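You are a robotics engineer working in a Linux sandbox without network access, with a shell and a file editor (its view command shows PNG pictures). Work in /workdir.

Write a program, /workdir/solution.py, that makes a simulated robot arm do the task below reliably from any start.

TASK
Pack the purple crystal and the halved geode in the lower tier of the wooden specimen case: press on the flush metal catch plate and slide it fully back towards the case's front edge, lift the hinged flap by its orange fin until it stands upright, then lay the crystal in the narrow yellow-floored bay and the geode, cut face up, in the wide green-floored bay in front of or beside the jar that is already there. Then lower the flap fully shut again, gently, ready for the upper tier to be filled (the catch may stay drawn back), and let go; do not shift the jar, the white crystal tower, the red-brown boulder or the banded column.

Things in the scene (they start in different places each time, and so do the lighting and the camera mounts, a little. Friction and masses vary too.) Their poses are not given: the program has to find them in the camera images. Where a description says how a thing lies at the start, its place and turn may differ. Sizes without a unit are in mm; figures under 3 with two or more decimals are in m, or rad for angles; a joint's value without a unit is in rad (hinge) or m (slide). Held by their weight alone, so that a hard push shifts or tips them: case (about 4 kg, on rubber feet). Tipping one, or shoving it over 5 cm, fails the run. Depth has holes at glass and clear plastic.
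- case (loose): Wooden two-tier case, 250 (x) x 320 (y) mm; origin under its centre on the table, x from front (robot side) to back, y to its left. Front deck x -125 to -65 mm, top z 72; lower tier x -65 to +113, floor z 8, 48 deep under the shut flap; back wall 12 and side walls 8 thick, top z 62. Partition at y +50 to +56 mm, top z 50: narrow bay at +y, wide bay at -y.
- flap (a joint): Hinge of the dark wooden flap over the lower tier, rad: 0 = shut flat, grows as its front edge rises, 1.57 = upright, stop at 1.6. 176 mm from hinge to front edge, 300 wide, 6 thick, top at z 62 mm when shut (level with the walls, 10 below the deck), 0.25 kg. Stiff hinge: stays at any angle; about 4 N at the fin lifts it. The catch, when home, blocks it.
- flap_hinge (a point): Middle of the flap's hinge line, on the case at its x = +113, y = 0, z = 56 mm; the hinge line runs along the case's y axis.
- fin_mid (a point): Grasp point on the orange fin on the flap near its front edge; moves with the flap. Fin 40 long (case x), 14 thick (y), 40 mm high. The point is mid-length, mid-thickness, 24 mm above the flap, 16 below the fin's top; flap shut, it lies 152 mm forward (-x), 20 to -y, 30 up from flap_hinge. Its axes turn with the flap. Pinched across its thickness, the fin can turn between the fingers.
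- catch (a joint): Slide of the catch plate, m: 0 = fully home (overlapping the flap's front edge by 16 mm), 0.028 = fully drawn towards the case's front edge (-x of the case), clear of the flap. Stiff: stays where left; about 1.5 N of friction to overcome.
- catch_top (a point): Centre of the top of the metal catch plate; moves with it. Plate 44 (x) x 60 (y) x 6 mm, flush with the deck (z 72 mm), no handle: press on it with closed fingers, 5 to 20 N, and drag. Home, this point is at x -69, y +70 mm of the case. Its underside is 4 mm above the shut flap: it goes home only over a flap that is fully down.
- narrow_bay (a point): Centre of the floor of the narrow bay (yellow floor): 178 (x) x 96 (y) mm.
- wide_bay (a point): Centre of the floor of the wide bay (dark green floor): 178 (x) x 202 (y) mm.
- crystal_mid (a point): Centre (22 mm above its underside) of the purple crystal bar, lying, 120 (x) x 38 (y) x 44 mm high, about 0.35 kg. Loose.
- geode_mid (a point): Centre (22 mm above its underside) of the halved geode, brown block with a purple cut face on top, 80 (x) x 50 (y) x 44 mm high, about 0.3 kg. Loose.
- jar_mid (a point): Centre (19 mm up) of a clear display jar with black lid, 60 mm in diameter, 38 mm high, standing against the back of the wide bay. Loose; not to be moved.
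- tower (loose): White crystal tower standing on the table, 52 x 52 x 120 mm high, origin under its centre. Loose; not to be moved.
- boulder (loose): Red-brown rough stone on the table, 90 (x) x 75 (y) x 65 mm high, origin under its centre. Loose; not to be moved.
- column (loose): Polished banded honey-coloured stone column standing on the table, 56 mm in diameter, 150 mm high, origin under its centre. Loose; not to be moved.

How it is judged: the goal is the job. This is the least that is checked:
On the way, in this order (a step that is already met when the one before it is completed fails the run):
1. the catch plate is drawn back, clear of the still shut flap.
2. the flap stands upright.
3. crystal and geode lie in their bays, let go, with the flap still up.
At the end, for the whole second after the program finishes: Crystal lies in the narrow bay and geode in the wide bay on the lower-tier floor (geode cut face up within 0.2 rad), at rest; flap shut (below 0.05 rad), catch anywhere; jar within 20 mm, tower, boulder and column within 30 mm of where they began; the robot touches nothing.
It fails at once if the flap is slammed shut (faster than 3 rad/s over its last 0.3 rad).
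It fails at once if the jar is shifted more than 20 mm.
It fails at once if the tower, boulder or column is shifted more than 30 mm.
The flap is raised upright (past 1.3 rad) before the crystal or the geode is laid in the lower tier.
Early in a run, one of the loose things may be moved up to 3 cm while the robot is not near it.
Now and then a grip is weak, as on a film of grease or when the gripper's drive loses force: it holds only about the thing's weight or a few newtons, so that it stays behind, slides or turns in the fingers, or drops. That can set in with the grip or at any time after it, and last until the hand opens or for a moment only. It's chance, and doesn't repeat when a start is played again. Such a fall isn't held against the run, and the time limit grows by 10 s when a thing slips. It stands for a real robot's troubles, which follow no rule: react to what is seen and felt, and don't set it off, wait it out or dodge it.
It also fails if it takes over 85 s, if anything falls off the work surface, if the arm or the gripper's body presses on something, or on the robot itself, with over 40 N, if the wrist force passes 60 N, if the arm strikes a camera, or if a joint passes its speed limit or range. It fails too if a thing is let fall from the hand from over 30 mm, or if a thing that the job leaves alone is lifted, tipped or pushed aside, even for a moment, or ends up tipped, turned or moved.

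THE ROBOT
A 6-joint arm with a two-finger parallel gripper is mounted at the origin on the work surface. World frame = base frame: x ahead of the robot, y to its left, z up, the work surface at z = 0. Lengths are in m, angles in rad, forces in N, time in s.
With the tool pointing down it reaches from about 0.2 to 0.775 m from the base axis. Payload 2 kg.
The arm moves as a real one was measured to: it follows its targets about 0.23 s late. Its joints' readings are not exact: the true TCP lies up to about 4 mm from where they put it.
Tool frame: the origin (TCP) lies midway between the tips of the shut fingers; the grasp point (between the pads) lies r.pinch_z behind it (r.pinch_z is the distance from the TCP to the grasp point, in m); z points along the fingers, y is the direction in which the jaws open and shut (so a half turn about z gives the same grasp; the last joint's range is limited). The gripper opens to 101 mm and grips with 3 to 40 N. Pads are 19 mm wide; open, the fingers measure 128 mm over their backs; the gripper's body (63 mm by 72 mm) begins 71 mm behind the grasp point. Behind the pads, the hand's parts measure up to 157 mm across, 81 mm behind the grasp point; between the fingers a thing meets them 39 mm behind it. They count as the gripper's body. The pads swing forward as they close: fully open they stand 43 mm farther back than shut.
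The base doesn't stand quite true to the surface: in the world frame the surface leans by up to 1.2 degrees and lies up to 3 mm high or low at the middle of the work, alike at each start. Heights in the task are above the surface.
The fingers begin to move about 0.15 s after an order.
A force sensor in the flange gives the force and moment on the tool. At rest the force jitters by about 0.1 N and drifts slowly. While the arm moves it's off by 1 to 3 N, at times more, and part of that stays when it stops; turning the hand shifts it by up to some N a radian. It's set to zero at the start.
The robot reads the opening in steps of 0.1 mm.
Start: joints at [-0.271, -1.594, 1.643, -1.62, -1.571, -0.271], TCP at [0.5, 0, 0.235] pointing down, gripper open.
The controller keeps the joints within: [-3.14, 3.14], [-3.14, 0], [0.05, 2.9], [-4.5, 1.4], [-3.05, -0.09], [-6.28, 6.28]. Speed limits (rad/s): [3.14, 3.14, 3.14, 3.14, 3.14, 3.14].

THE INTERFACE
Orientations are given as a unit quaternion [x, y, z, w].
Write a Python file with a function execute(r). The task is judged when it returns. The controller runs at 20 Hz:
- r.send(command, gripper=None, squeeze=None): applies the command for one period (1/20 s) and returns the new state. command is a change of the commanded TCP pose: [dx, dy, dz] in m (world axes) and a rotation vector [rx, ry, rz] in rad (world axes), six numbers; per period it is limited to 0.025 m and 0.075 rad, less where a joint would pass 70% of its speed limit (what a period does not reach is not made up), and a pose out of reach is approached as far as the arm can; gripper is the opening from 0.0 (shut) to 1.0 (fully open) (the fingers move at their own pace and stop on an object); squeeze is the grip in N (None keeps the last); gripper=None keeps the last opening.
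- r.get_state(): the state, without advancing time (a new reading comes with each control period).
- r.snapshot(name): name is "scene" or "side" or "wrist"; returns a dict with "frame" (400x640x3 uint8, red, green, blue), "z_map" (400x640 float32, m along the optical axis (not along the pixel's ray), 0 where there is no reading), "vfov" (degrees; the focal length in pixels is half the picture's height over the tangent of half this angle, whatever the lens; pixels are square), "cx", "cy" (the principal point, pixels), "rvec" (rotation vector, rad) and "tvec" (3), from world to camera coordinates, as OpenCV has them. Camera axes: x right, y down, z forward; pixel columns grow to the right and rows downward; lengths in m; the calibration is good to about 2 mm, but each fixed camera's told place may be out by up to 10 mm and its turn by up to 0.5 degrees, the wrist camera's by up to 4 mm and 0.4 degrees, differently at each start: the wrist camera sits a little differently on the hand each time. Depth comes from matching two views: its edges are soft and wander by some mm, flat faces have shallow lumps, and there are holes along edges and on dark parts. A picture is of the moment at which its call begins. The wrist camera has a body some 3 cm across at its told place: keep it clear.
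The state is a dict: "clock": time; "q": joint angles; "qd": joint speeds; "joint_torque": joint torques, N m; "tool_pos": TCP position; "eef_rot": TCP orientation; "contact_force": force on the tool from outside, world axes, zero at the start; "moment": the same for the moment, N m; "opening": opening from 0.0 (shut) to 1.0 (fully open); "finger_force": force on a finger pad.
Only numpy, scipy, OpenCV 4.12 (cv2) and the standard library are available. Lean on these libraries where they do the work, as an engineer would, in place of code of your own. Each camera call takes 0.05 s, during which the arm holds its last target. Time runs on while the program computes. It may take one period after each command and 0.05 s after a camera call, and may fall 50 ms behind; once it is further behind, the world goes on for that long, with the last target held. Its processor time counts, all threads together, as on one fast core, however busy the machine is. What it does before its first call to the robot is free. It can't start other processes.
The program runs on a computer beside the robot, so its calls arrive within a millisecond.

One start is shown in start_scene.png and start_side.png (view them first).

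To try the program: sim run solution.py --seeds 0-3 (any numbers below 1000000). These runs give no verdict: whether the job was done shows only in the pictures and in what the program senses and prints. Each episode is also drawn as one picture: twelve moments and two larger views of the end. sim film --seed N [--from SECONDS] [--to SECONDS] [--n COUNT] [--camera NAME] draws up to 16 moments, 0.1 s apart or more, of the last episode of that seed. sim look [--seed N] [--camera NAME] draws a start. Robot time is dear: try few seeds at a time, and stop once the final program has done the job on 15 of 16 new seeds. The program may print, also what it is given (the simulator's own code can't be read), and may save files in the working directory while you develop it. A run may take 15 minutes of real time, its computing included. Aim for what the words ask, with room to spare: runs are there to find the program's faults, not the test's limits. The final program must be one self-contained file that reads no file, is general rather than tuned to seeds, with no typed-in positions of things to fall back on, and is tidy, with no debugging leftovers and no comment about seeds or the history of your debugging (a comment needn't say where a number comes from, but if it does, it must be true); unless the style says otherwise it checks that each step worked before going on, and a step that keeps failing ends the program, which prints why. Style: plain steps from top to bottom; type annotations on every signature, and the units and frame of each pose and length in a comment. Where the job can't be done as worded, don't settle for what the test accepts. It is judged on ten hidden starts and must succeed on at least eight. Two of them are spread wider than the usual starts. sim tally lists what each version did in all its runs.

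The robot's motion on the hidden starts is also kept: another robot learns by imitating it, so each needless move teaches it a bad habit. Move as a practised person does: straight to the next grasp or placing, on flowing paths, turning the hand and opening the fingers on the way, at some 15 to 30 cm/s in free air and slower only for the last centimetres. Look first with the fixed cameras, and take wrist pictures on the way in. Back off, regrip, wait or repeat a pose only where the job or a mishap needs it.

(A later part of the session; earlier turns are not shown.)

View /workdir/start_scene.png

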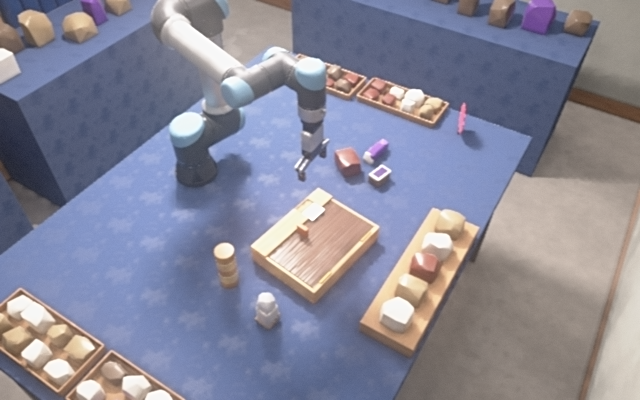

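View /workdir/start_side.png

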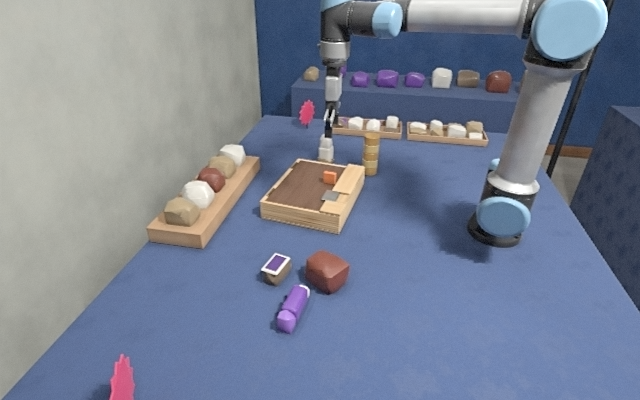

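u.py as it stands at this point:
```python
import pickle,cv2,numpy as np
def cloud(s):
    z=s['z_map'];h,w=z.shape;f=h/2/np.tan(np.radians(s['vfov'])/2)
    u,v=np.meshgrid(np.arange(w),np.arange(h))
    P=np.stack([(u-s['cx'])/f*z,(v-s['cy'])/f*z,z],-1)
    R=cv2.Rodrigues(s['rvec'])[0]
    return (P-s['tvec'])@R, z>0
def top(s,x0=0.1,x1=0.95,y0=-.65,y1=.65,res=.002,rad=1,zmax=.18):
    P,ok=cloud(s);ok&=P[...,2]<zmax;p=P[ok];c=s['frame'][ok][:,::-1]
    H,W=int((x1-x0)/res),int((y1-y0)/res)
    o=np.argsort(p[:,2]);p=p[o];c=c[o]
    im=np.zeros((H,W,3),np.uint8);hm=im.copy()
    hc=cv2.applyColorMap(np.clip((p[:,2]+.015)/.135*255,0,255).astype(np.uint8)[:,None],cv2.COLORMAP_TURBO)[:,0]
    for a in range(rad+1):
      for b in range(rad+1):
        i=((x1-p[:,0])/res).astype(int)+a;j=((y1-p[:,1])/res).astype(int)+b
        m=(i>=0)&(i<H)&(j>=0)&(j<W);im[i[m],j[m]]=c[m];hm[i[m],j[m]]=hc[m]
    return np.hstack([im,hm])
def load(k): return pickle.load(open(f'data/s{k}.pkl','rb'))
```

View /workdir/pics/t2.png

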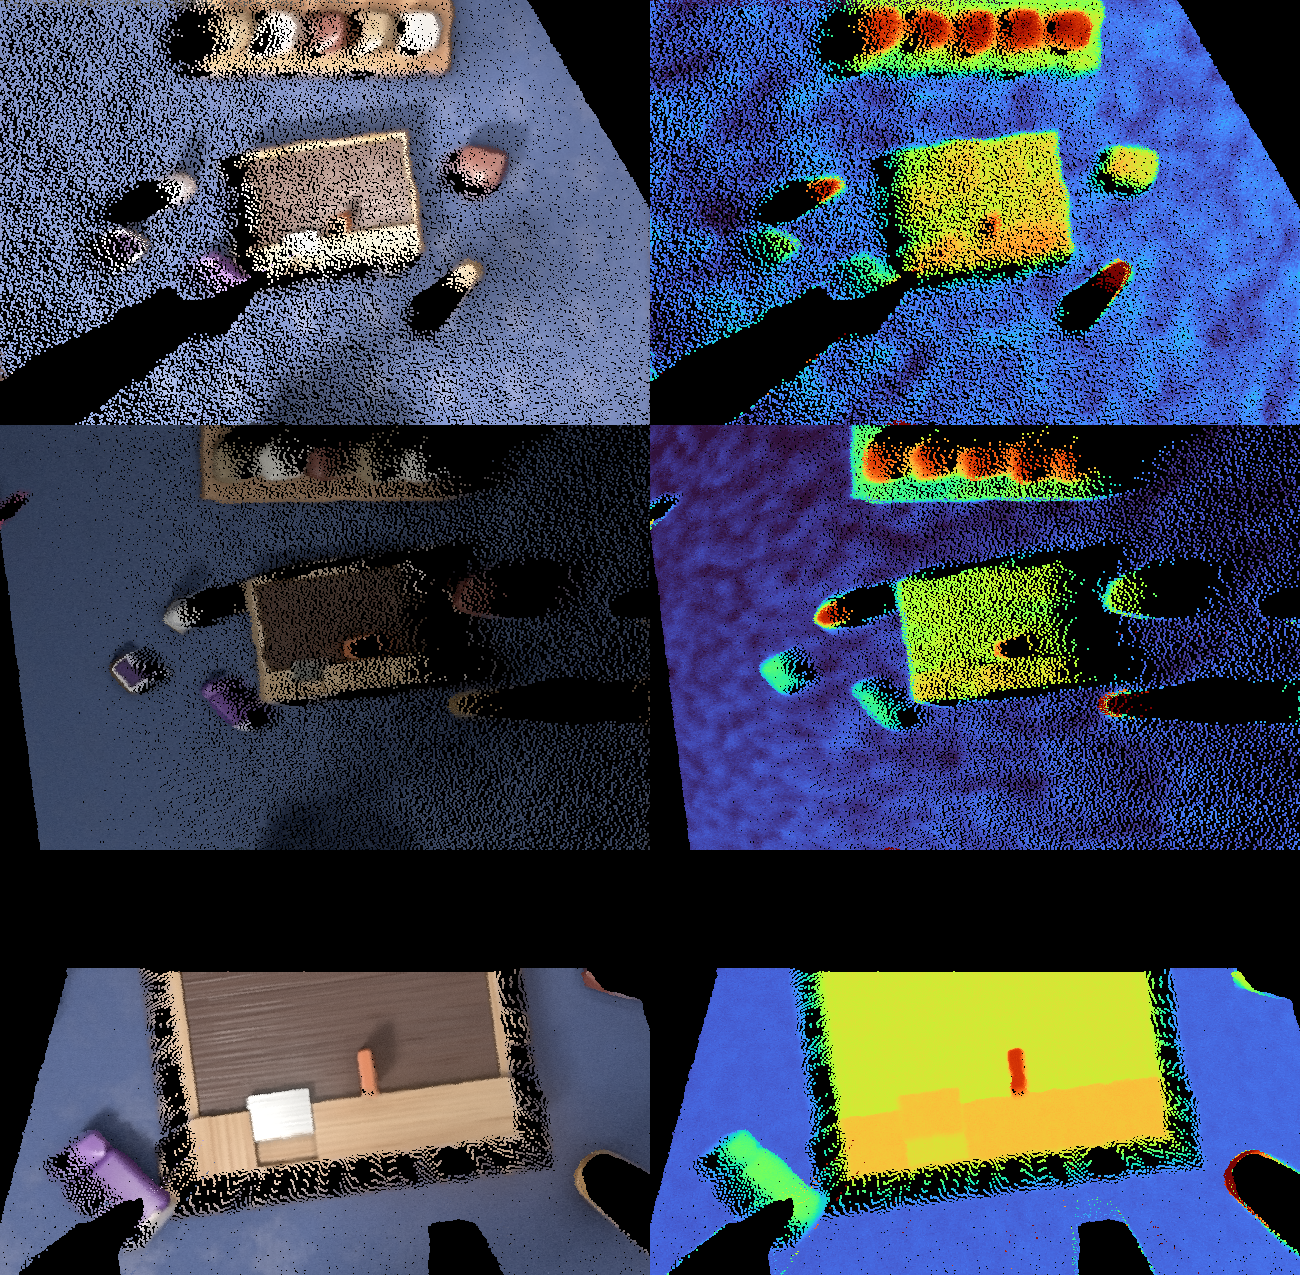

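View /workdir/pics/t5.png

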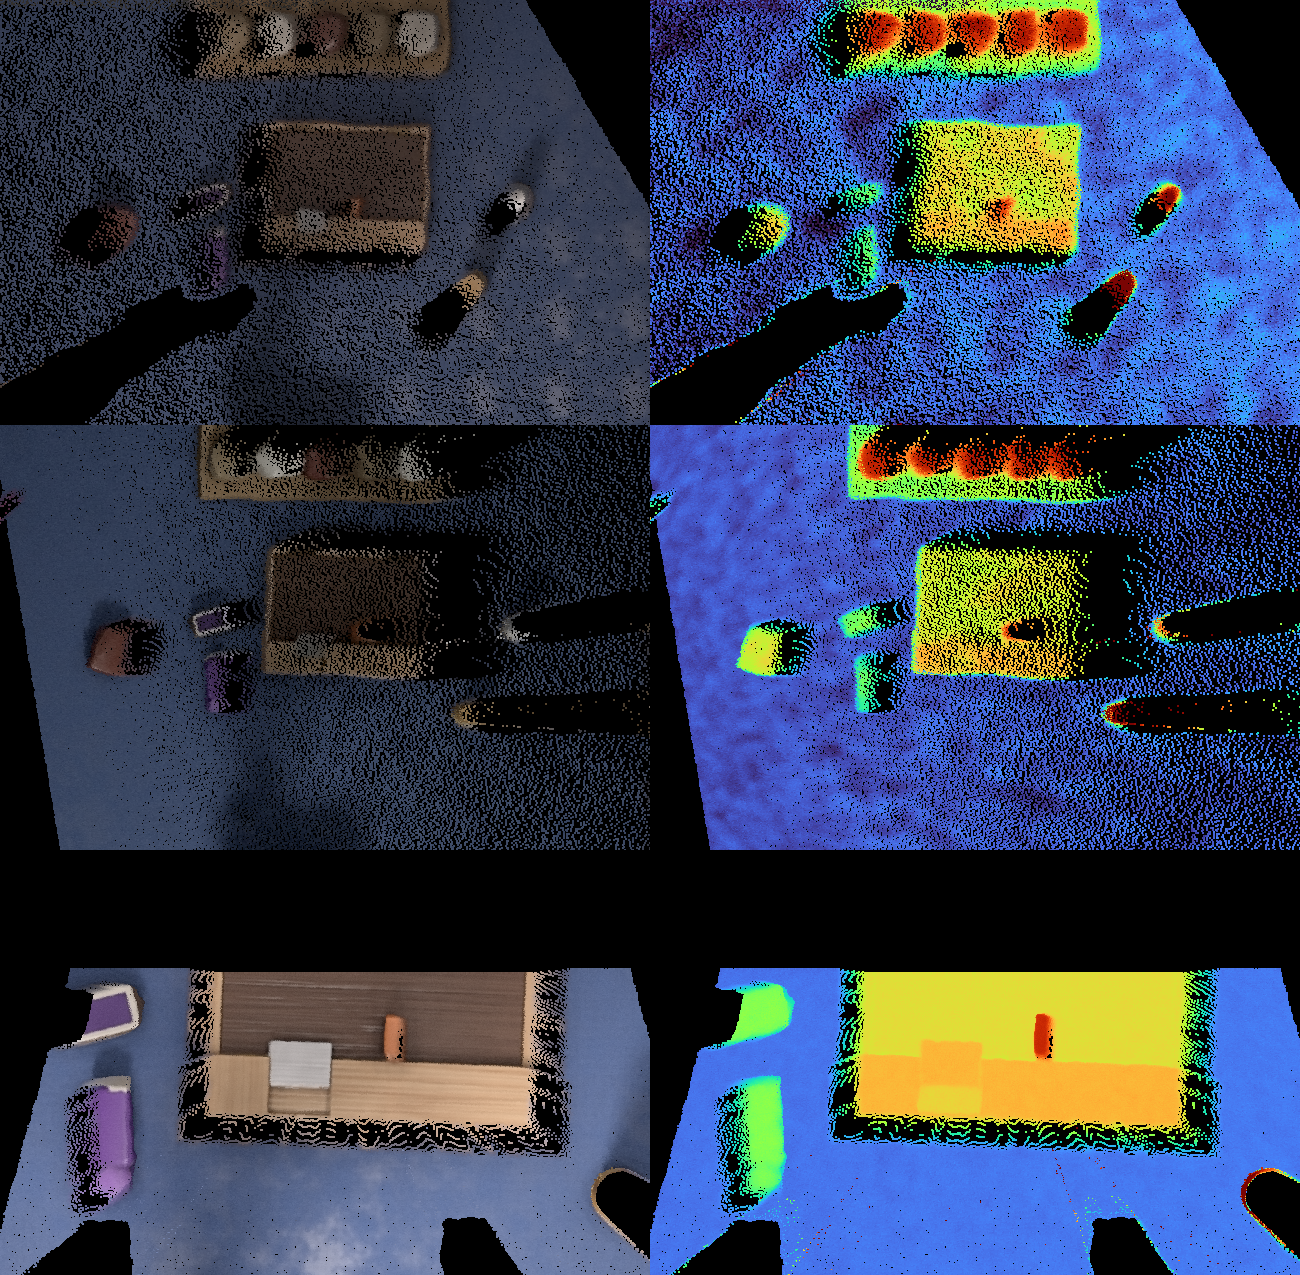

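```bash
cd /workdir; cat > dyn.py <<'E'
import pickle, numpy as np, time
def execute(r):
    L=[];S=[]
    def go(c,n,g=None):
        for i in range(n): L.append((np.array(c),g,r.send(c,g)))
    Z=[0]*6
    for g in (1,.8,.65,.5,.38,.14,0):
        go(Z,12,g); S.append((r.get_state(),r.snapshot('wrist')))
    go([0,.01,0,0,0,0],10,1.0); S.append((r.get_state(),r.snapshot('wrist')));go([0,.01,0,0,0,0],5);go(Z,15)
    go([0,0,0,0,0,.07],22);go(Z,15)
    S.append((r.get_state(),r.snapshot('side')))
    go([0,0,0,0,0,.07],23);go(Z,15)
    S.append((r.get_state(),r.snapshot('wrist')))
    pickle.dump((L,S),open('dyn.pkl','wb'))
E
sim run dyn.py --seeds 0; python3 -c "
from u import *
np.set_printoptions(precision=4,suppress=True,linewidth=200)
L,S=pickle.load(open('dyn.pkl','rb'))
c=np.array([.5,0,.235,0,0,0])
for i,(d,g,s) in enumerate(L):
    c=c+d
    if i<115 or i%3==0: print(round(s['clock'],2),g,round(s['opening'],4),round(s['finger_force'],1),c[[1,5]],s['tool_pos'],s['contact_force'].round(1),s['q'][5].round(3))
ims=[s['frame'][...,::-1] for _,s in S]
cv2.imwrite('pics/a.png',np.vstack([np.hstack(ims[i:i+2]) for i in range(0,10,2)]))
ims=[]
for k in range(8):
  z=load(k)['wrist']['z_map'];im=cv2.applyColorMap(np.clip((z-.05)/.2*255,0,255).astype(np.uint8),cv2.COLORMAP_TURBO);im[z==0]=0;ims.append(im[200:])
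cv2.imwrite('pics/b.png',np.vstack([np.hstack(ims[i:i+2]) for i in range(0,8,2)]))
"; ls pics
```

View /workdir/pics/a.png

View /workdir/pics/b.png

```text
seed 0: ran (11.25 s)
  peaks (forces smoothed over 0.04 s; joint_speed as a share of its limit): {'wrist_N': 0.87, 'joint_speed': 0.44}
seed 0 drawn, picture: /workdir/pics/film_9_0.png
1 run
0.05 1 1.0003 0.0 [0. 0.] [0.5   0.    0.235] [-0.1 -0.   0. ] -0.271
0.1 1 1.0003 0.0 [0. 0.] [0.5   0.    0.235] [-0.  -0.2  0.1] -0.271
0.15 1 1.0003 0.0 [0. 0.] [0.5   0.    0.235] [-0.   0.1 -0.1] -0.271
0.2 1 1.0003 0.0 [0. 0.] [0.5   0.    0.235] [-0.3 -0.1 -0.3] -0.271
0.25 1 1.0003 0.0 [0. 0.] [0.5   0.    0.235] [-0.1 -0.2  0.1] -0.271
0.3 1 1.0003 0.0 [0. 0.] [0.5   0.    0.235] [-0.1  0.  -0.1] -0.271
0.35 1 1.0003 0.0 [0. 0.] [0.5   0.    0.235] [0.1 0.3 0.1] -0.271
0.4 1 1.0003 0.0 [0. 0.] [0.5   0.    0.235] [0.1 0.1 0.1] -0.271
0.45 1 1.0003 0.0 [0. 0.] [0.5   0.    0.235] [ 0.2 -0.   0.2] -0.271
0.5 1 1.0003 0.0 [0. 0.] [0.5   0.    0.235] [ 0.  -0.1  0. ] -0.271
0.55 1 1.0003 0.0 [0. 0.] [0.5   0.    0.235] [-0.1 -0.2 -0.1] -0.271
0.6 1 1.0003 0.0 [0. 0.] [0.5   0.    0.235] [-0.  -0.2  0.1] -0.271
0.7 0.8 1.0003 0.0 [0. 0.] [0.5   0.    0.235] [-0.2 -0.   0.1] -0.271
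0.75 0.8 1.0003 0.0 [0. 0.] [0.5   0.    0.235] [0.2 0.1 0.4] -0.271
0.8 0.8 1.0003 0.0 [0. 0.] [0.5   0.    0.235] [-0.2  0.1  0.4] -0.271
0.85 0.8 0.9745 0.0 [0. 0.] [0.5   0.    0.235] [ 0.  -0.1  0.1] -0.271
0.9 0.8 0.9378 0.0 [0. 0.] [0.5   0.    0.235] [0.  0.  0.2] -0.271
0.95 0.8 0.8943 0.0 [0. 0.] [0.5   0.    0.235] [-0.  -0.3  0.2] -0.271
1.0 0.8 0.8413 0.0 [0. 0.] [0.5   0.    0.235] [ 0.1 -0.  -0.1] -0.271
1.05 0.8 0.8019 0.0 [0. 0.] [0.5   0.    0.235] [-0.1 -0.2 -0.2] -0.271
1.1 0.8 0.8005 0.0 [0. 0.] [0.5   0.    0.235] [-0.  0. -0.] -0.271
1.15 0.8 0.8005 0.0 [0. 0.] [0.5   0.    0.235] [ 0.1 -0.  -0.1] -0.271
1.2 0.8 0.8005 0.0 [0. 0.] [0.5   0.    0.235] [ 0.1  0.1 -0.1] -0.271
1.25 0.8 0.8005 0.0 [0. 0.] [0.5   0.    0.235] [-0.  -0.  -0.1] -0.271
1.35 0.65 0.8005 0.0 [0. 0.] [0.5   0.    0.235] [ 0.2 -0.3  0.2] -0.271
1.4 0.65 0.8005 0.0 [0. 0.] [0.5   0.    0.235] [ 0.1  0.1 -0.1] -0.271
1.45 0.65 0.8005 0.0 [0. 0.] [0.5   0.    0.235] [-0.1  0.   0.2] -0.271
1.5 0.65 0.7502 0.0 [0. 0.] [0.5   0.    0.235] [-0.  -0.  -0.4] -0.271
1.55 0.65 0.6877 0.0 [0. 0.] [0.5   0.    0.235] [ 0.2 -0.1 -0.3] -0.271
1.6 0.65 0.651 0.0 [0. 0.] [0.5   0.    0.235] [-0.   0.2 -0.3] -0.271
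1.65 0.65 0.6497 0.0 [0. 0.] [0.5   0.    0.235] [0.1 0.3 0.1] -0.271
1.7 0.65 0.6497 0.0 [0. 0.] [0.5   0.    0.235] [ 0.2 -0.1 -0.1] -0.271
1.75 0.65 0.6497 0.0 [0. 0.] [0.5   0.    0.235] [ 0.5  0.1 -0.2] -0.271
1.8 0.65 0.6497 0.0 [0. 0.] [0.5   0.    0.235] [0.2 0.  0. ] -0.271
1.85 0.65 0.6497 0.0 [0. 0.] [0.5   0.    0.235] [ 0.3  0.5 -0.1] -0.271
1.9 0.65 0.6497 0.0 [0. 0.] [0.5   0.    0.235] [0.2 0.3 0. ] -0.271
2.0 0.5 0.6497 0.0 [0. 0.] [0.5   0.    0.235] [ 0.1 -0.2  0.3] -0.271
2.05 0.5 0.6497 0.0 [0. 0.] [0.5   0.    0.235] [ 0.  -0.2 -0.2] -0.271
2.1 0.5 0.6497 0.0 [0. 0.] [0.5   0.    0.235] [ 0.2 -0.1  0. ] -0.271
2.15 0.5 0.5994 0.0 [0. 0.] [0.5   0.    0.235] [ 0.2  0.1 -0.5] -0.271
2.2 0.5 0.5369 0.0 [0. 0.] [0.5   0.    0.235] [-0.   0.  -0.3] -0.271
2.25 0.5 0.5015 0.0 [0. 0.] [0.5   0.    0.235] [-0.1  0.2 -0.2] -0.271
2.3 0.5 0.5002 0.0 [0. 0.] [0.5   0.    0.235] [-0.   0.1 -0.1] -0.271
2.35 0.5 0.5002 0.0 [0. 0.] [0.5   0.    0.235] [ 0.1 -0.1  0.3] -0.271
2.4 0.5 0.5002 0.0 [0. 0.] [0.5   0.    0.235] [0.1 0.3 0.1] -0.271
2.45 0.5 0.5002 0.0 [0. 0.] [0.5   0.    0.235] [ 0.   0.2 -0.1] -0.271
2.5 0.5 0.5002 0.0 [0. 0.] [0.5   0.    0.235] [-0.   0.   0.3] -0.271
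2.55 0.5 0.5002 0.0 [0. 0.] [0.5   0.    0.235] [ 0.1 -0.  -0.3] -0.271
2.65 0.38 0.5002 0.0 [0. 0.] [0.5   0.    0.235] [ 0.4  0.1 -0.2] -0.271
2.7 0.38 0.5002 0.0 [0. 0.] [0.5   0.    0.235] [ 0.2  0.3 -0.1] -0.271
2.75 0.38 0.5002 0.0 [0. 0.] [0.5   0.    0.235] [-0.2  0.1 -0. ] -0.271
2.8 0.38 0.4499 0.0 [0. 0.] [0.5   0.    0.235] [ 0.4  0.1 -0.2] -0.271
2.85 0.38 0.3901 0.0 [0. 0.] [0.5   0.    0.235] [-0.1 -0.  -0.2] -0.271
2.9 0.38 0.3806 0.0 [0. 0.] [0.5   0.    0.235] [ 0.4 -0.  -0.1] -0.271
2.95 0.38 0.3806 0.0 [0. 0.] [0.5   0.    0.235] [ 0.1  0.1 -0.1] -0.271
3.0 0.38 0.3806 0.0 [0. 0.] [0.5   0.    0.235] [ 0.2 -0.3 -0.1] -0.271
3.05 0.38 0.3806 0.0 [0. 0.] [0.5   0.    0.235] [ 0.2  0.  -0.1] -0.271
3.1 0.38 0.3806 0.0 [0. 0.] [0.5   0.    0.235] [ 0.2  0.3 -0. ] -0.271
3.15 0.38 0.3806 0.0 [0. 0.] [0.5   0.    0.235] [ 0.3  0.  -0.4] -0.271
3.2 0.38 0.3806 0.0 [0. 0.] [0.5   0.    0.235] [ 0.  -0.1  0.1] -0.271
3.3 0.14 0.3806 0.0 [0. 0.] [0.5   0.    0.235] [ 0.2  0.1 -0.1] -0.271
3.35 0.14 0.3806 0.0 [0. 0.] [0.5   0.    0.235] [0.2 0.1 0.3] -0.271
3.4 0.14 0.3806 0.0 [0. 0.] [0.5   0.    0.235] [ 0.2  0.1 -0. ] -0.271
3.45 0.14 0.3303 0.0 [0. 0.] [0.5   0.    0.235] [ 0.2  0.1 -0.3] -0.271
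3.5 0.14 0.2677 0.0 [0. 0.] [0.5   0.    0.235] [ 0.3  0.2 -0.1] -0.271
3.55 0.14 0.2039 0.0 [0. 0.] [0.5   0.    0.235] [ 0.3 -0.1  0. ] -0.271
3.6 0.14 0.1468 0.0 [0. 0.] [0.5   0.    0.235] [-0.1  0.1 -0.1] -0.271
3.65 0.14 0.14 0.0 [0. 0.] [0.5   0.    0.235] [0.1 0.2 0.1] -0.271
3.7 0.14 0.14 0.0 [0. 0.] [0.5   0.    0.235] [ 0.1  0.2 -0.1] -0.271
3.75 0.14 0.14 0.0 [0. 0.] [0.5   0.    0.235] [ 0.3  0.1 -0.3] -0.271
3.8 0.14 0.14 0.0 [0. 0.] [0.5   0.    0.235] [ 0.1  0.1 -0.1] -0.271
3.85 0.14 0.14 0.0 [0. 0.] [0.5   0.    0.235] [-0.   0.1 -0. ] -0.271
3.95 0 0.14 0.0 [0. 0.] [0.5   0.    0.235] [ 0.2  0.1 -0.1] -0.271
4.0 0 0.14 0.0 [0. 0.] [0.5   0.    0.235] [-0.1  0.2 -0.2] -0.271
4.05 0 0.14 0.0 [0. 0.] [0.5   0.    0.235] [ 0.1 -0.  -0.3] -0.271
4.1 0 0.0897 0.0 [0. 0.] [0.5   0.    0.235] [ 0.1 -0.1 -0.1] -0.271
4.15 0 0.0272 0.0 [0. 0.] [0.5   0.    0.235] [-0.2  0.4  0.1] -0.271
4.2 0 0.0014 0.0 [0. 0.] [0.5   0.    0.235] [0.1 0.2 0.1] -0.271
4.25 0 0.0 0.0 [0. 0.] [0.5   0.    0.235] [0.2 0.2 0. ] -0.271
4.3 0 -0.0 0.0 [0. 0.] [0.5   0.    0.235] [0.1 0.1 0.1] -0.271
4.35 0 -0.0 0.0 [0. 0.] [0.5   0.    0.235] [ 0.2 -0.1  0.2] -0.271
4.4 0 -0.0 0.0 [0. 0.] [0.5   0.    0.235] [-0.   0.2  0.2] -0.271
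4.45 0 -0.0 0.0 [0. 0.] [0.5   0.    0.235] [0.1 0.2 0. ] -0.271
4.5 0 -0.0 0.0 [0. 0.] [0.5   0.    0.235] [0.3 0.1 0.1] -0.271
4.6 1.0 -0.0 0.0 [0.01 0.  ] [0.5   0.    0.235] [ 0.3  0.2 -0.1] -0.271
4.65 1.0 -0.0 0.0 [0.02 0.  ] [0.5    0.0006 0.235 ] [ 0.4 -0.8 -0.3] -0.27
4.7 1.0 -0.0 0.0 [0.03 0.  ] [0.5   0.003 0.235] [-0.4 -1.6  0.3] -0.265
4.75 1.0 0.0503 0.0 [0.04 0.  ] [0.5001 0.0074 0.235 ] [-0.5 -2.1  0.7] -0.256
4.8 1.0 0.1128 0.0 [0.05 0.  ] [0.5002 0.0135 0.235 ] [-0.5 -1.2 -0.7] -0.244
4.85 1.0 0.1753 0.0 [0.06 0.  ] [0.5003 0.0208 0.235 ] [ 0.2 -1.7 -0.6] -0.229
4.9 1.0 0.2392 0.0 [0.07 0.  ] [0.5004 0.029  0.235 ] [ 0.6 -1.2  0.4] -0.212
4.95 1.0 0.3017 0.0 [0.08 0.  ] [0.5004 0.0378 0.235 ] [ 0.5 -0.2  0.1] -0.195
5.0 1.0 0.3642 0.0 [0.09 0.  ] [0.5005 0.047  0.235 ] [ 0.8 -1.1  0.2] -0.176
5.05 1.0 0.4281 0.0 [0.1 0. ] [0.5006 0.0565 0.235 ] [-0.2 -0.9 -0.3] -0.157
5.15 None 0.5532 0.0 [0.11 0.  ] [0.5006 0.0754 0.235 ] [-2.5 -0.2 -1.4] -0.119
5.2 None 0.617 0.0 [0.12 0.  ] [0.5005 0.0834 0.235 ] [-0.1 -1.6 -0.9] -0.102
5.25 None 0.6796 0.0 [0.13 0.  ] [0.5005 0.0913 0.235 ] [-0.3 -2.6  0.8] -0.086
5.3 None 0.7421 0.0 [0.14 0.  ] [0.5005 0.0995 0.235 ] [ 0.8 -1.  -0.5] -0.069
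5.35 None 0.8046 0.0 [0.15 0.  ] [0.5005 0.1082 0.235 ] [ 0.2 -0.2  1.4] -0.052
5.4 None 0.8617 0.0 [0.15 0.  ] [0.5006 0.1173 0.235 ] [-1.1  0.7 -1.8] -0.033
5.45 None 0.912 0.0 [0.15 0.  ] [0.5006 0.1261 0.235 ] [-0.6  0.5  0.4] -0.016
5.5 None 0.9527 0.0 [0.15 0.  ] [0.5005 0.1333 0.235 ] [-1.1 -0.1 -0.1] -0.002
5.55 None 0.9854 0.0 [0.15 0.  ] [0.5003 0.1386 0.2351] [-0.1  0.9  1.3] 0.009
5.6 None 0.999 0.0 [0.15 0.  ] [0.5002 0.1424 0.235 ] [-0.5  0.3  0.3] 0.016
5.65 None 1.0003 0.0 [0.15 0.  ] [0.5002 0.145  0.235 ] [-0.7  0.3  0.4] 0.021
5.7 None 1.0003 0.0 [0.15 0.  ] [0.5001 0.1467 0.235 ] [-0.2 -0.2  0.1] 0.025
5.75 None 1.0003 0.0 [0.15 0.  ] [0.5001 0.1478 0.235 ] [ 0.2 -0.4  0.1] 0.027
5.8 None 1.0003 0.0 [0.15 0.  ] [0.5    0.1486 0.235 ] [ 0.1  0.  -0.2] 0.029
5.85 None 1.0003 0.0 [0.15 0.  ] [0.5    0.1491 0.235 ] [ 0.  -0.1 -0.3] 0.03
5.9 None 1.0003 0.0 [0.15 0.  ] [0.5    0.1494 0.235 ] [ 0.  -0.3  0.1] 0.031
5.95 None 1.0003 0.0 [0.15 0.  ] [0.5    0.1496 0.235 ] [ 0.4 -0.2 -0.1] 0.031
6.0 None 1.0003 0.0 [0.15 0.  ] [0.5    0.1498 0.235 ] [ 0.5 -0.   0.2] 0.031
6.05 None 1.0003 0.0 [0.15 0.  ] [0.5    0.1498 0.235 ] [-0.1 -0.3 -0. ] 0.032
6.1 None 1.0003 0.0 [0.15 0.  ] [0.5    0.1499 0.235 ] [0.1 0.2 0. ] 0.032
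6.15 None 1.0003 0.0 [0.15 0.07] [0.5    0.1499 0.235 ] [ 0.2 -0.2 -0.3] 0.032
6.3 None 1.0003 0.0 [0.15 0.28] [0.5   0.15  0.235] [-1.2 -0.9  0. ] -0.022
6.45 None 1.0003 0.0 [0.15 0.49] [0.5   0.15  0.235] [-1.3  0.3 -0.4] -0.173
6.6 None 1.0003 0.0 [0.15 0.7 ] [0.5   0.15  0.235] [-2.6 -1.  -0.3] -0.364
6.75 None 1.0003 0.0 [0.15 0.91] [0.5   0.15  0.235] [-3.  -0.9  0.3] -0.569
6.9 None 1.0003 0.0 [0.15 1.12] [0.5   0.15  0.235] [-4.8 -1.3  2. ] -0.778
7.05 None 1.0003 0.0 [0.15 1.33] [0.5   0.15  0.235] [-4.8 -2.6  0.8] -0.987
7.2 None 1.0003 0.0 [0.15 1.54] [0.5   0.15  0.235] [-5.9 -2.5  0.1] -1.197
7.35 None 1.0003 0.0 [0.15 1.54] [0.5   0.15  0.235] [-5.  -3.5  0.8] -1.385
7.5 None 1.0003 0.0 [0.15 1.54] [0.5   0.15  0.235] [-5.9 -3.9  0.2] -1.47
7.65 None 1.0003 0.0 [0.15 1.54] [0.5   0.15  0.235] [-6.  -4.1 -0.1] -1.497
7.8 None 1.0003 0.0 [0.15 1.54] [0.5   0.15  0.235] [-5.5 -3.6 -0.2] -1.505
7.95 None 1.0003 0.0 [0.15 1.54] [0.5   0.15  0.235] [-5.6 -3.8 -0.1] -1.507
8.15 None 1.0003 0.0 [0.15 1.75] [0.5   0.15  0.235] [-6.6 -4.5 -0.1] -1.531
8.3 None 1.0003 0.0 [0.15 1.96] [0.5   0.15  0.235] [-5.4 -5.3  0. ] -1.656
8.45 None 1.0003 0.0 [0.15 2.17] [0.5   0.15  0.235] [-7.2 -5.9  0.5] -1.838
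8.6 None 1.0003 0.0 [0.15 2.38] [0.5   0.15  0.235] [-5.5 -7.7 -0.7] -2.04
8.75 None 1.0003 0.0 [0.15 2.59] [0.5   0.15  0.235] [-4.2 -7.4  0.3] -2.248
8.9 None 1.0003 0.0 [0.15 2.8 ] [0.5   0.15  0.235] [-4.9 -9.6 -0.4] -2.457
9.05 None 1.0003 0.0 [0.15 3.01] [0.5   0.15  0.235] [ -5.1 -10.4   0.3] -2.667
9.2 None 1.0003 0.0 [0.15 3.15] [0.5   0.15  0.235] [ -2.9 -11.   -0.6] -2.877
9.35 None 1.0003 0.0 [0.15 3.15] [0.5   0.15  0.235] [ -1.7 -10.3  -0.3] -3.033
9.5 None 1.0003 0.0 [0.15 3.15] [0.5   0.15  0.235] [ -2.3 -10.3  -0.2] -3.093
9.65 None 1.0003 0.0 [0.15 3.15] [0.5   0.15  0.235] [ -1.9 -10.9   0.1] -3.111
9.8 None 1.0003 0.0 [0.15 3.15] [0.5   0.15  0.235] [ -2.  -10.4  -0.2] -3.116
a.png
all_scene.png
all_side.png
all_wrist.png
b.png
film_9_0.png
t2.png
t5.png
```

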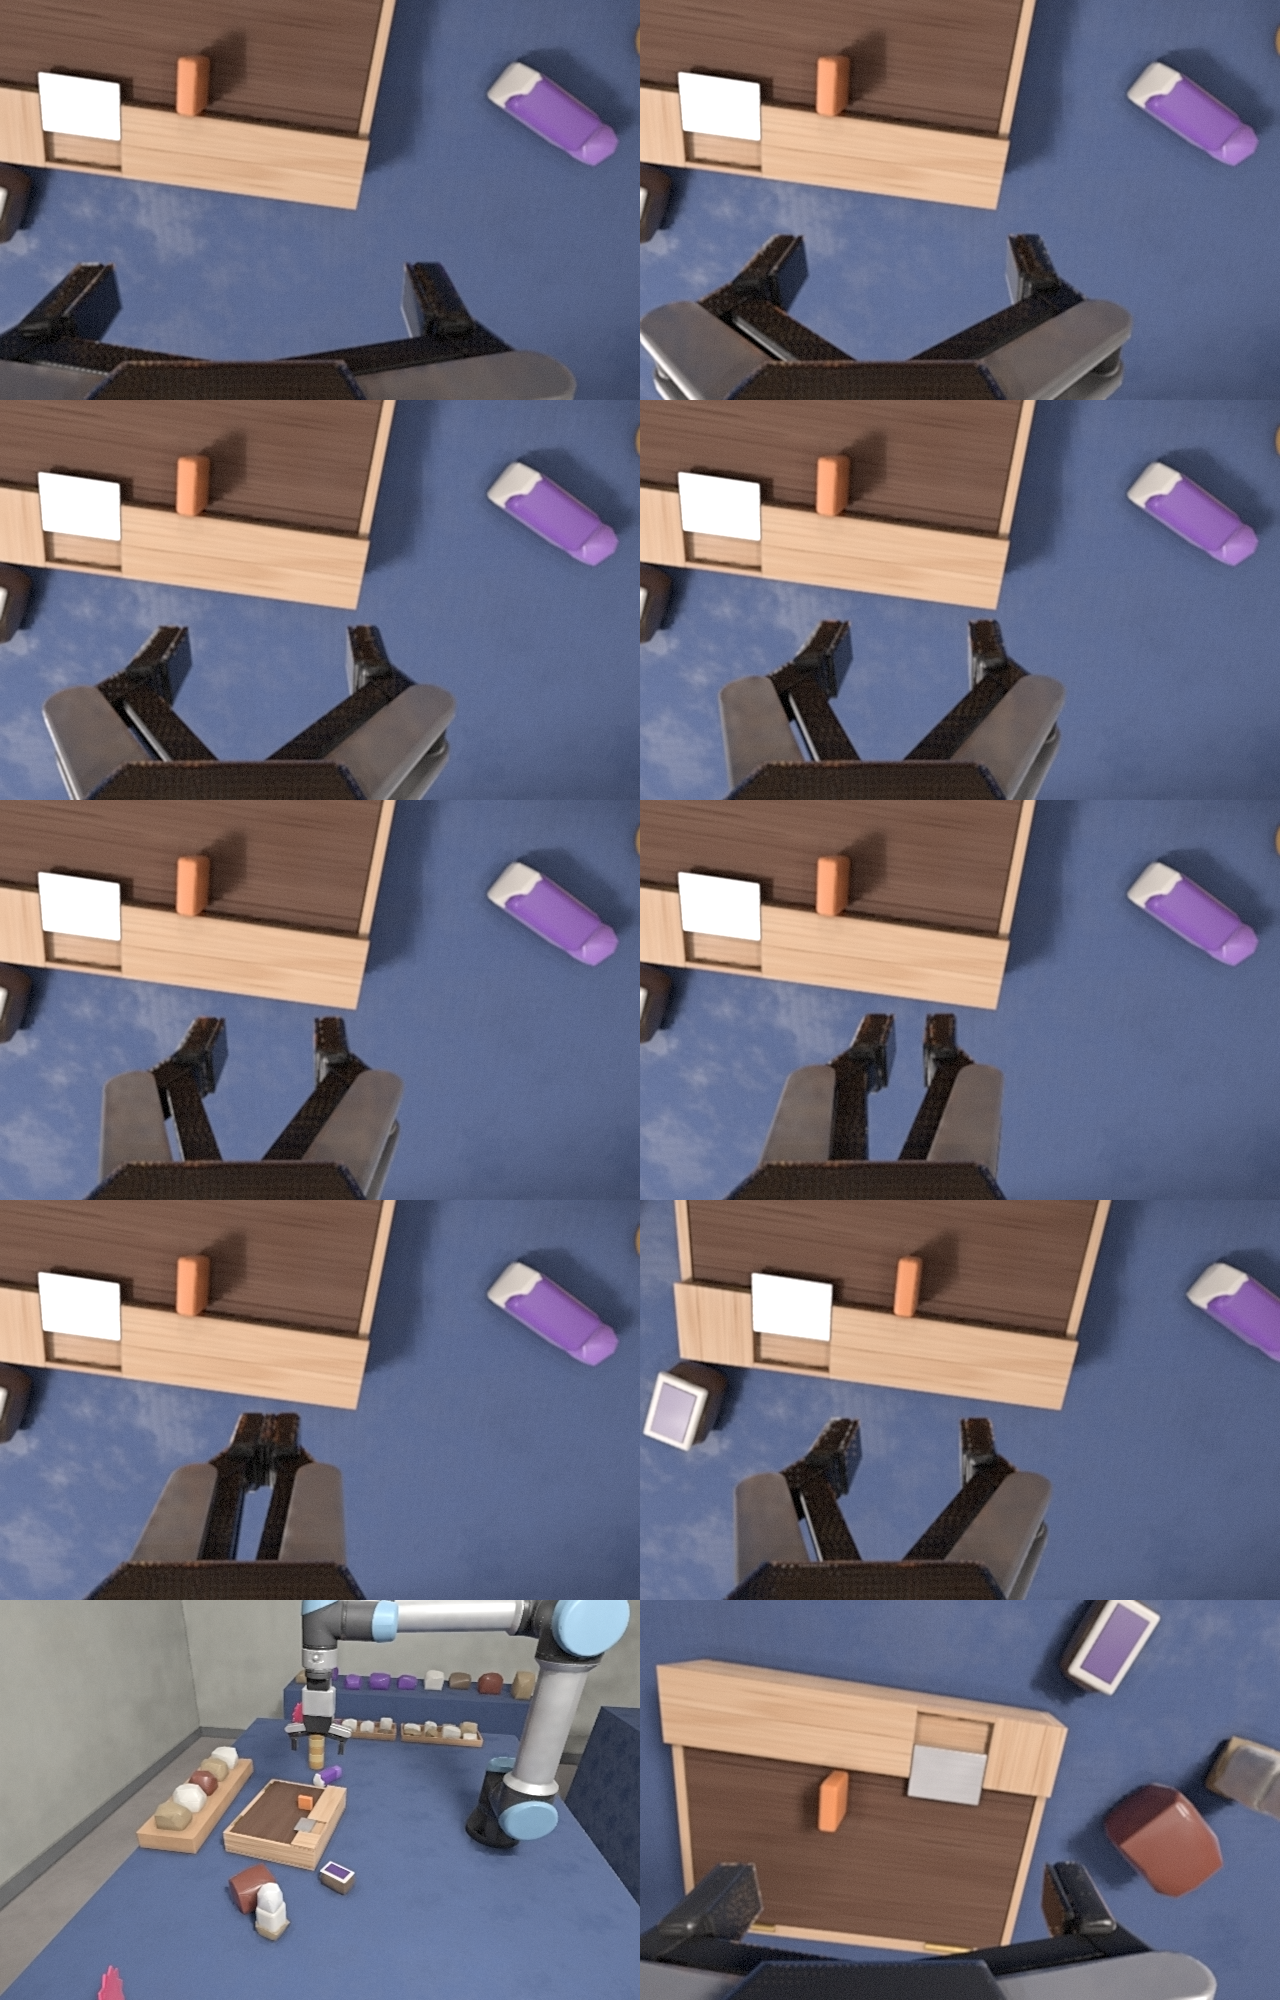

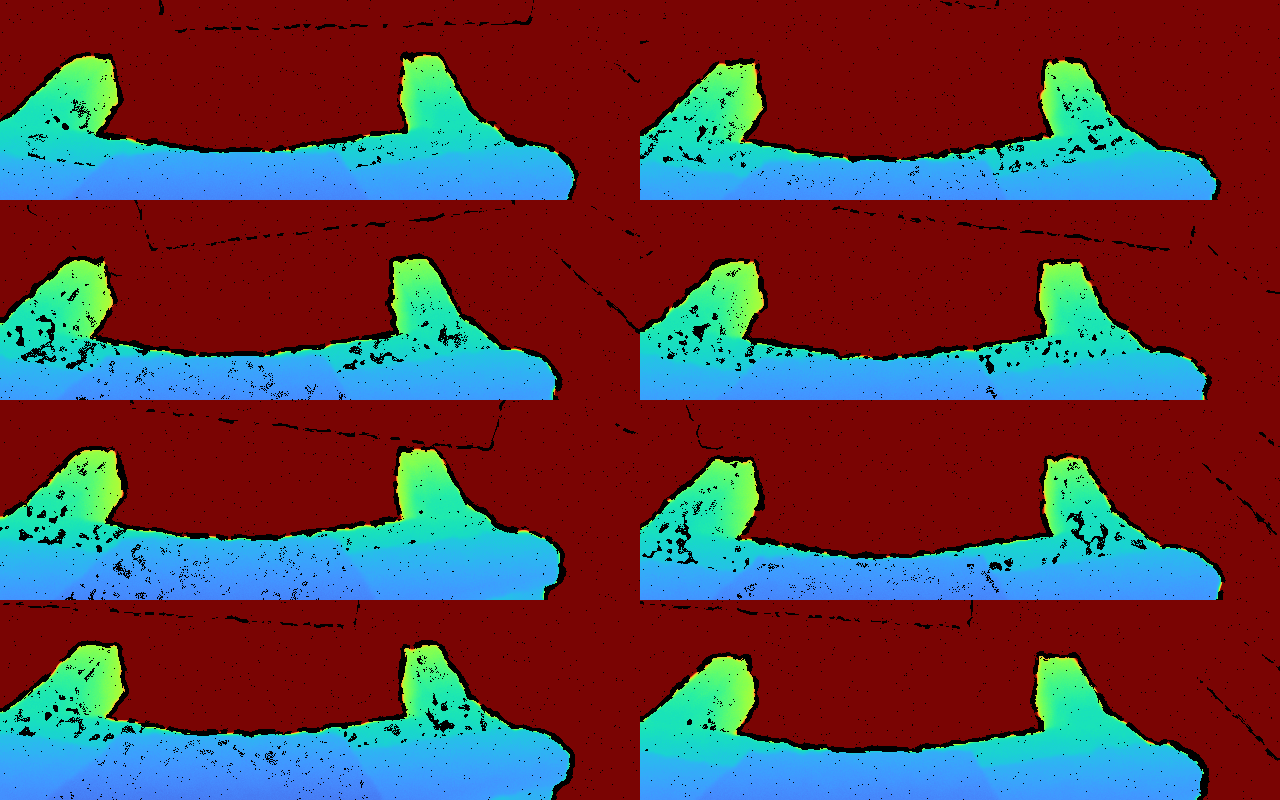

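```bash
cd /workdir; cat > f.py <<'E'
from u import *
from scipy.spatial.transform import Rotation as Ro
np.set_printoptions(precision=1,suppress=True,linewidth=200)
def tool(st,s):
    P,ok=cloud(s);ok&=s['z_map']<.23
    ok=cv2.erode(ok.astype(np.uint8),np.ones((3,3)))>0
    return (P[ok]-st['tool_pos'])@Ro.from_quat(st['eef_rot']).as_matrix()*1000
L,S=pickle.load(open('dyn.pkl','rb'))
ims=[]
for st,s in S[:7]+S[9:]:
    p=tool(st,s);im=np.zeros((400,600,3),np.uint8)
    i=((p[:,2]+110)*3).astype(int);j=((p[:,1]+100)*3).astype(int);m=(i>=0)&(i<400)&(j>=0)&(j<600)
    im[i[m],j[m]]=cv2.applyColorMap(np.clip((p[m,0]+10)*6,0,255).astype(np.uint8)[:,None],cv2.COLORMAP_TURBO)[:,0]
    im[::30]//=2;im[::30]+=50;im[:,::30]//=2;im[:,::30]+=50;im[330]=200;im[:,300]=200
    ims.append(im);print(round(st['opening']*101),np.percentile(p[:,2],99.7))
cv2.imwrite('pics/a.png',np.vstack([np.hstack(ims[i:i+2]) for i in range(0,8,2)]))
for k in range(8):
    d=load(k);p=tool(d['state'],d['wrist'])
    tip=np.percentile(p[:,2],99.7)
    q=p[(p[:,2]>tip-22)&(p[:,2]<tip-5)]
    o=[]
    for sg in(1,-1):
        a=q[q[:,1]*sg>0];xf=np.percentile(a[:,0],80)
        f=a[a[:,0]>xf-2.5];inn=a[a[:,0]<xf-6]
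        o+=[xf,*np.percentile(f[:,1],[3,97]),np.median(inn[:,1])]
    b=p[(abs(p[:,1])<15)&(p[:,0]>20)]
    print(k,round(tip,1),np.array(o),np.median(b[:,0]).round(1),np.percentile(b[:,2],97).round(1))
E
python3 f.py
```

View /workdir/pics/a.png

```text
101 -45.589716042959594
81 -23.8306796805538
66 -17.08106529675838
51 -12.549572849922505
38 -10.518436638144149
14 -6.489146171923959
0 -6.986316949208894
101 -45.23158225930591
numpy/_core/fromnumeric.py:3860: RuntimeWarning: Mean of empty slice.
  return _methods._mean(a, axis=axis, dtype=dtype,
numpy/_core/_methods.py:144: RuntimeWarning: invalid value encountered in scalar divide
  ret = ret.dtype.type(ret / rcount)
Traceback (most recent call last):
  File "/workdir/f.py", line 27, in <module>
    print(k,round(tip,1),np.array(o),np.median(b[:,0]).round(1),np.percentile(b[:,2],97).round(1))
                                                                ~~~~~~~~~~~~~^^^^^^^^^^^
IndexError: index -1 is out of bounds for axis 0 with size 0
```

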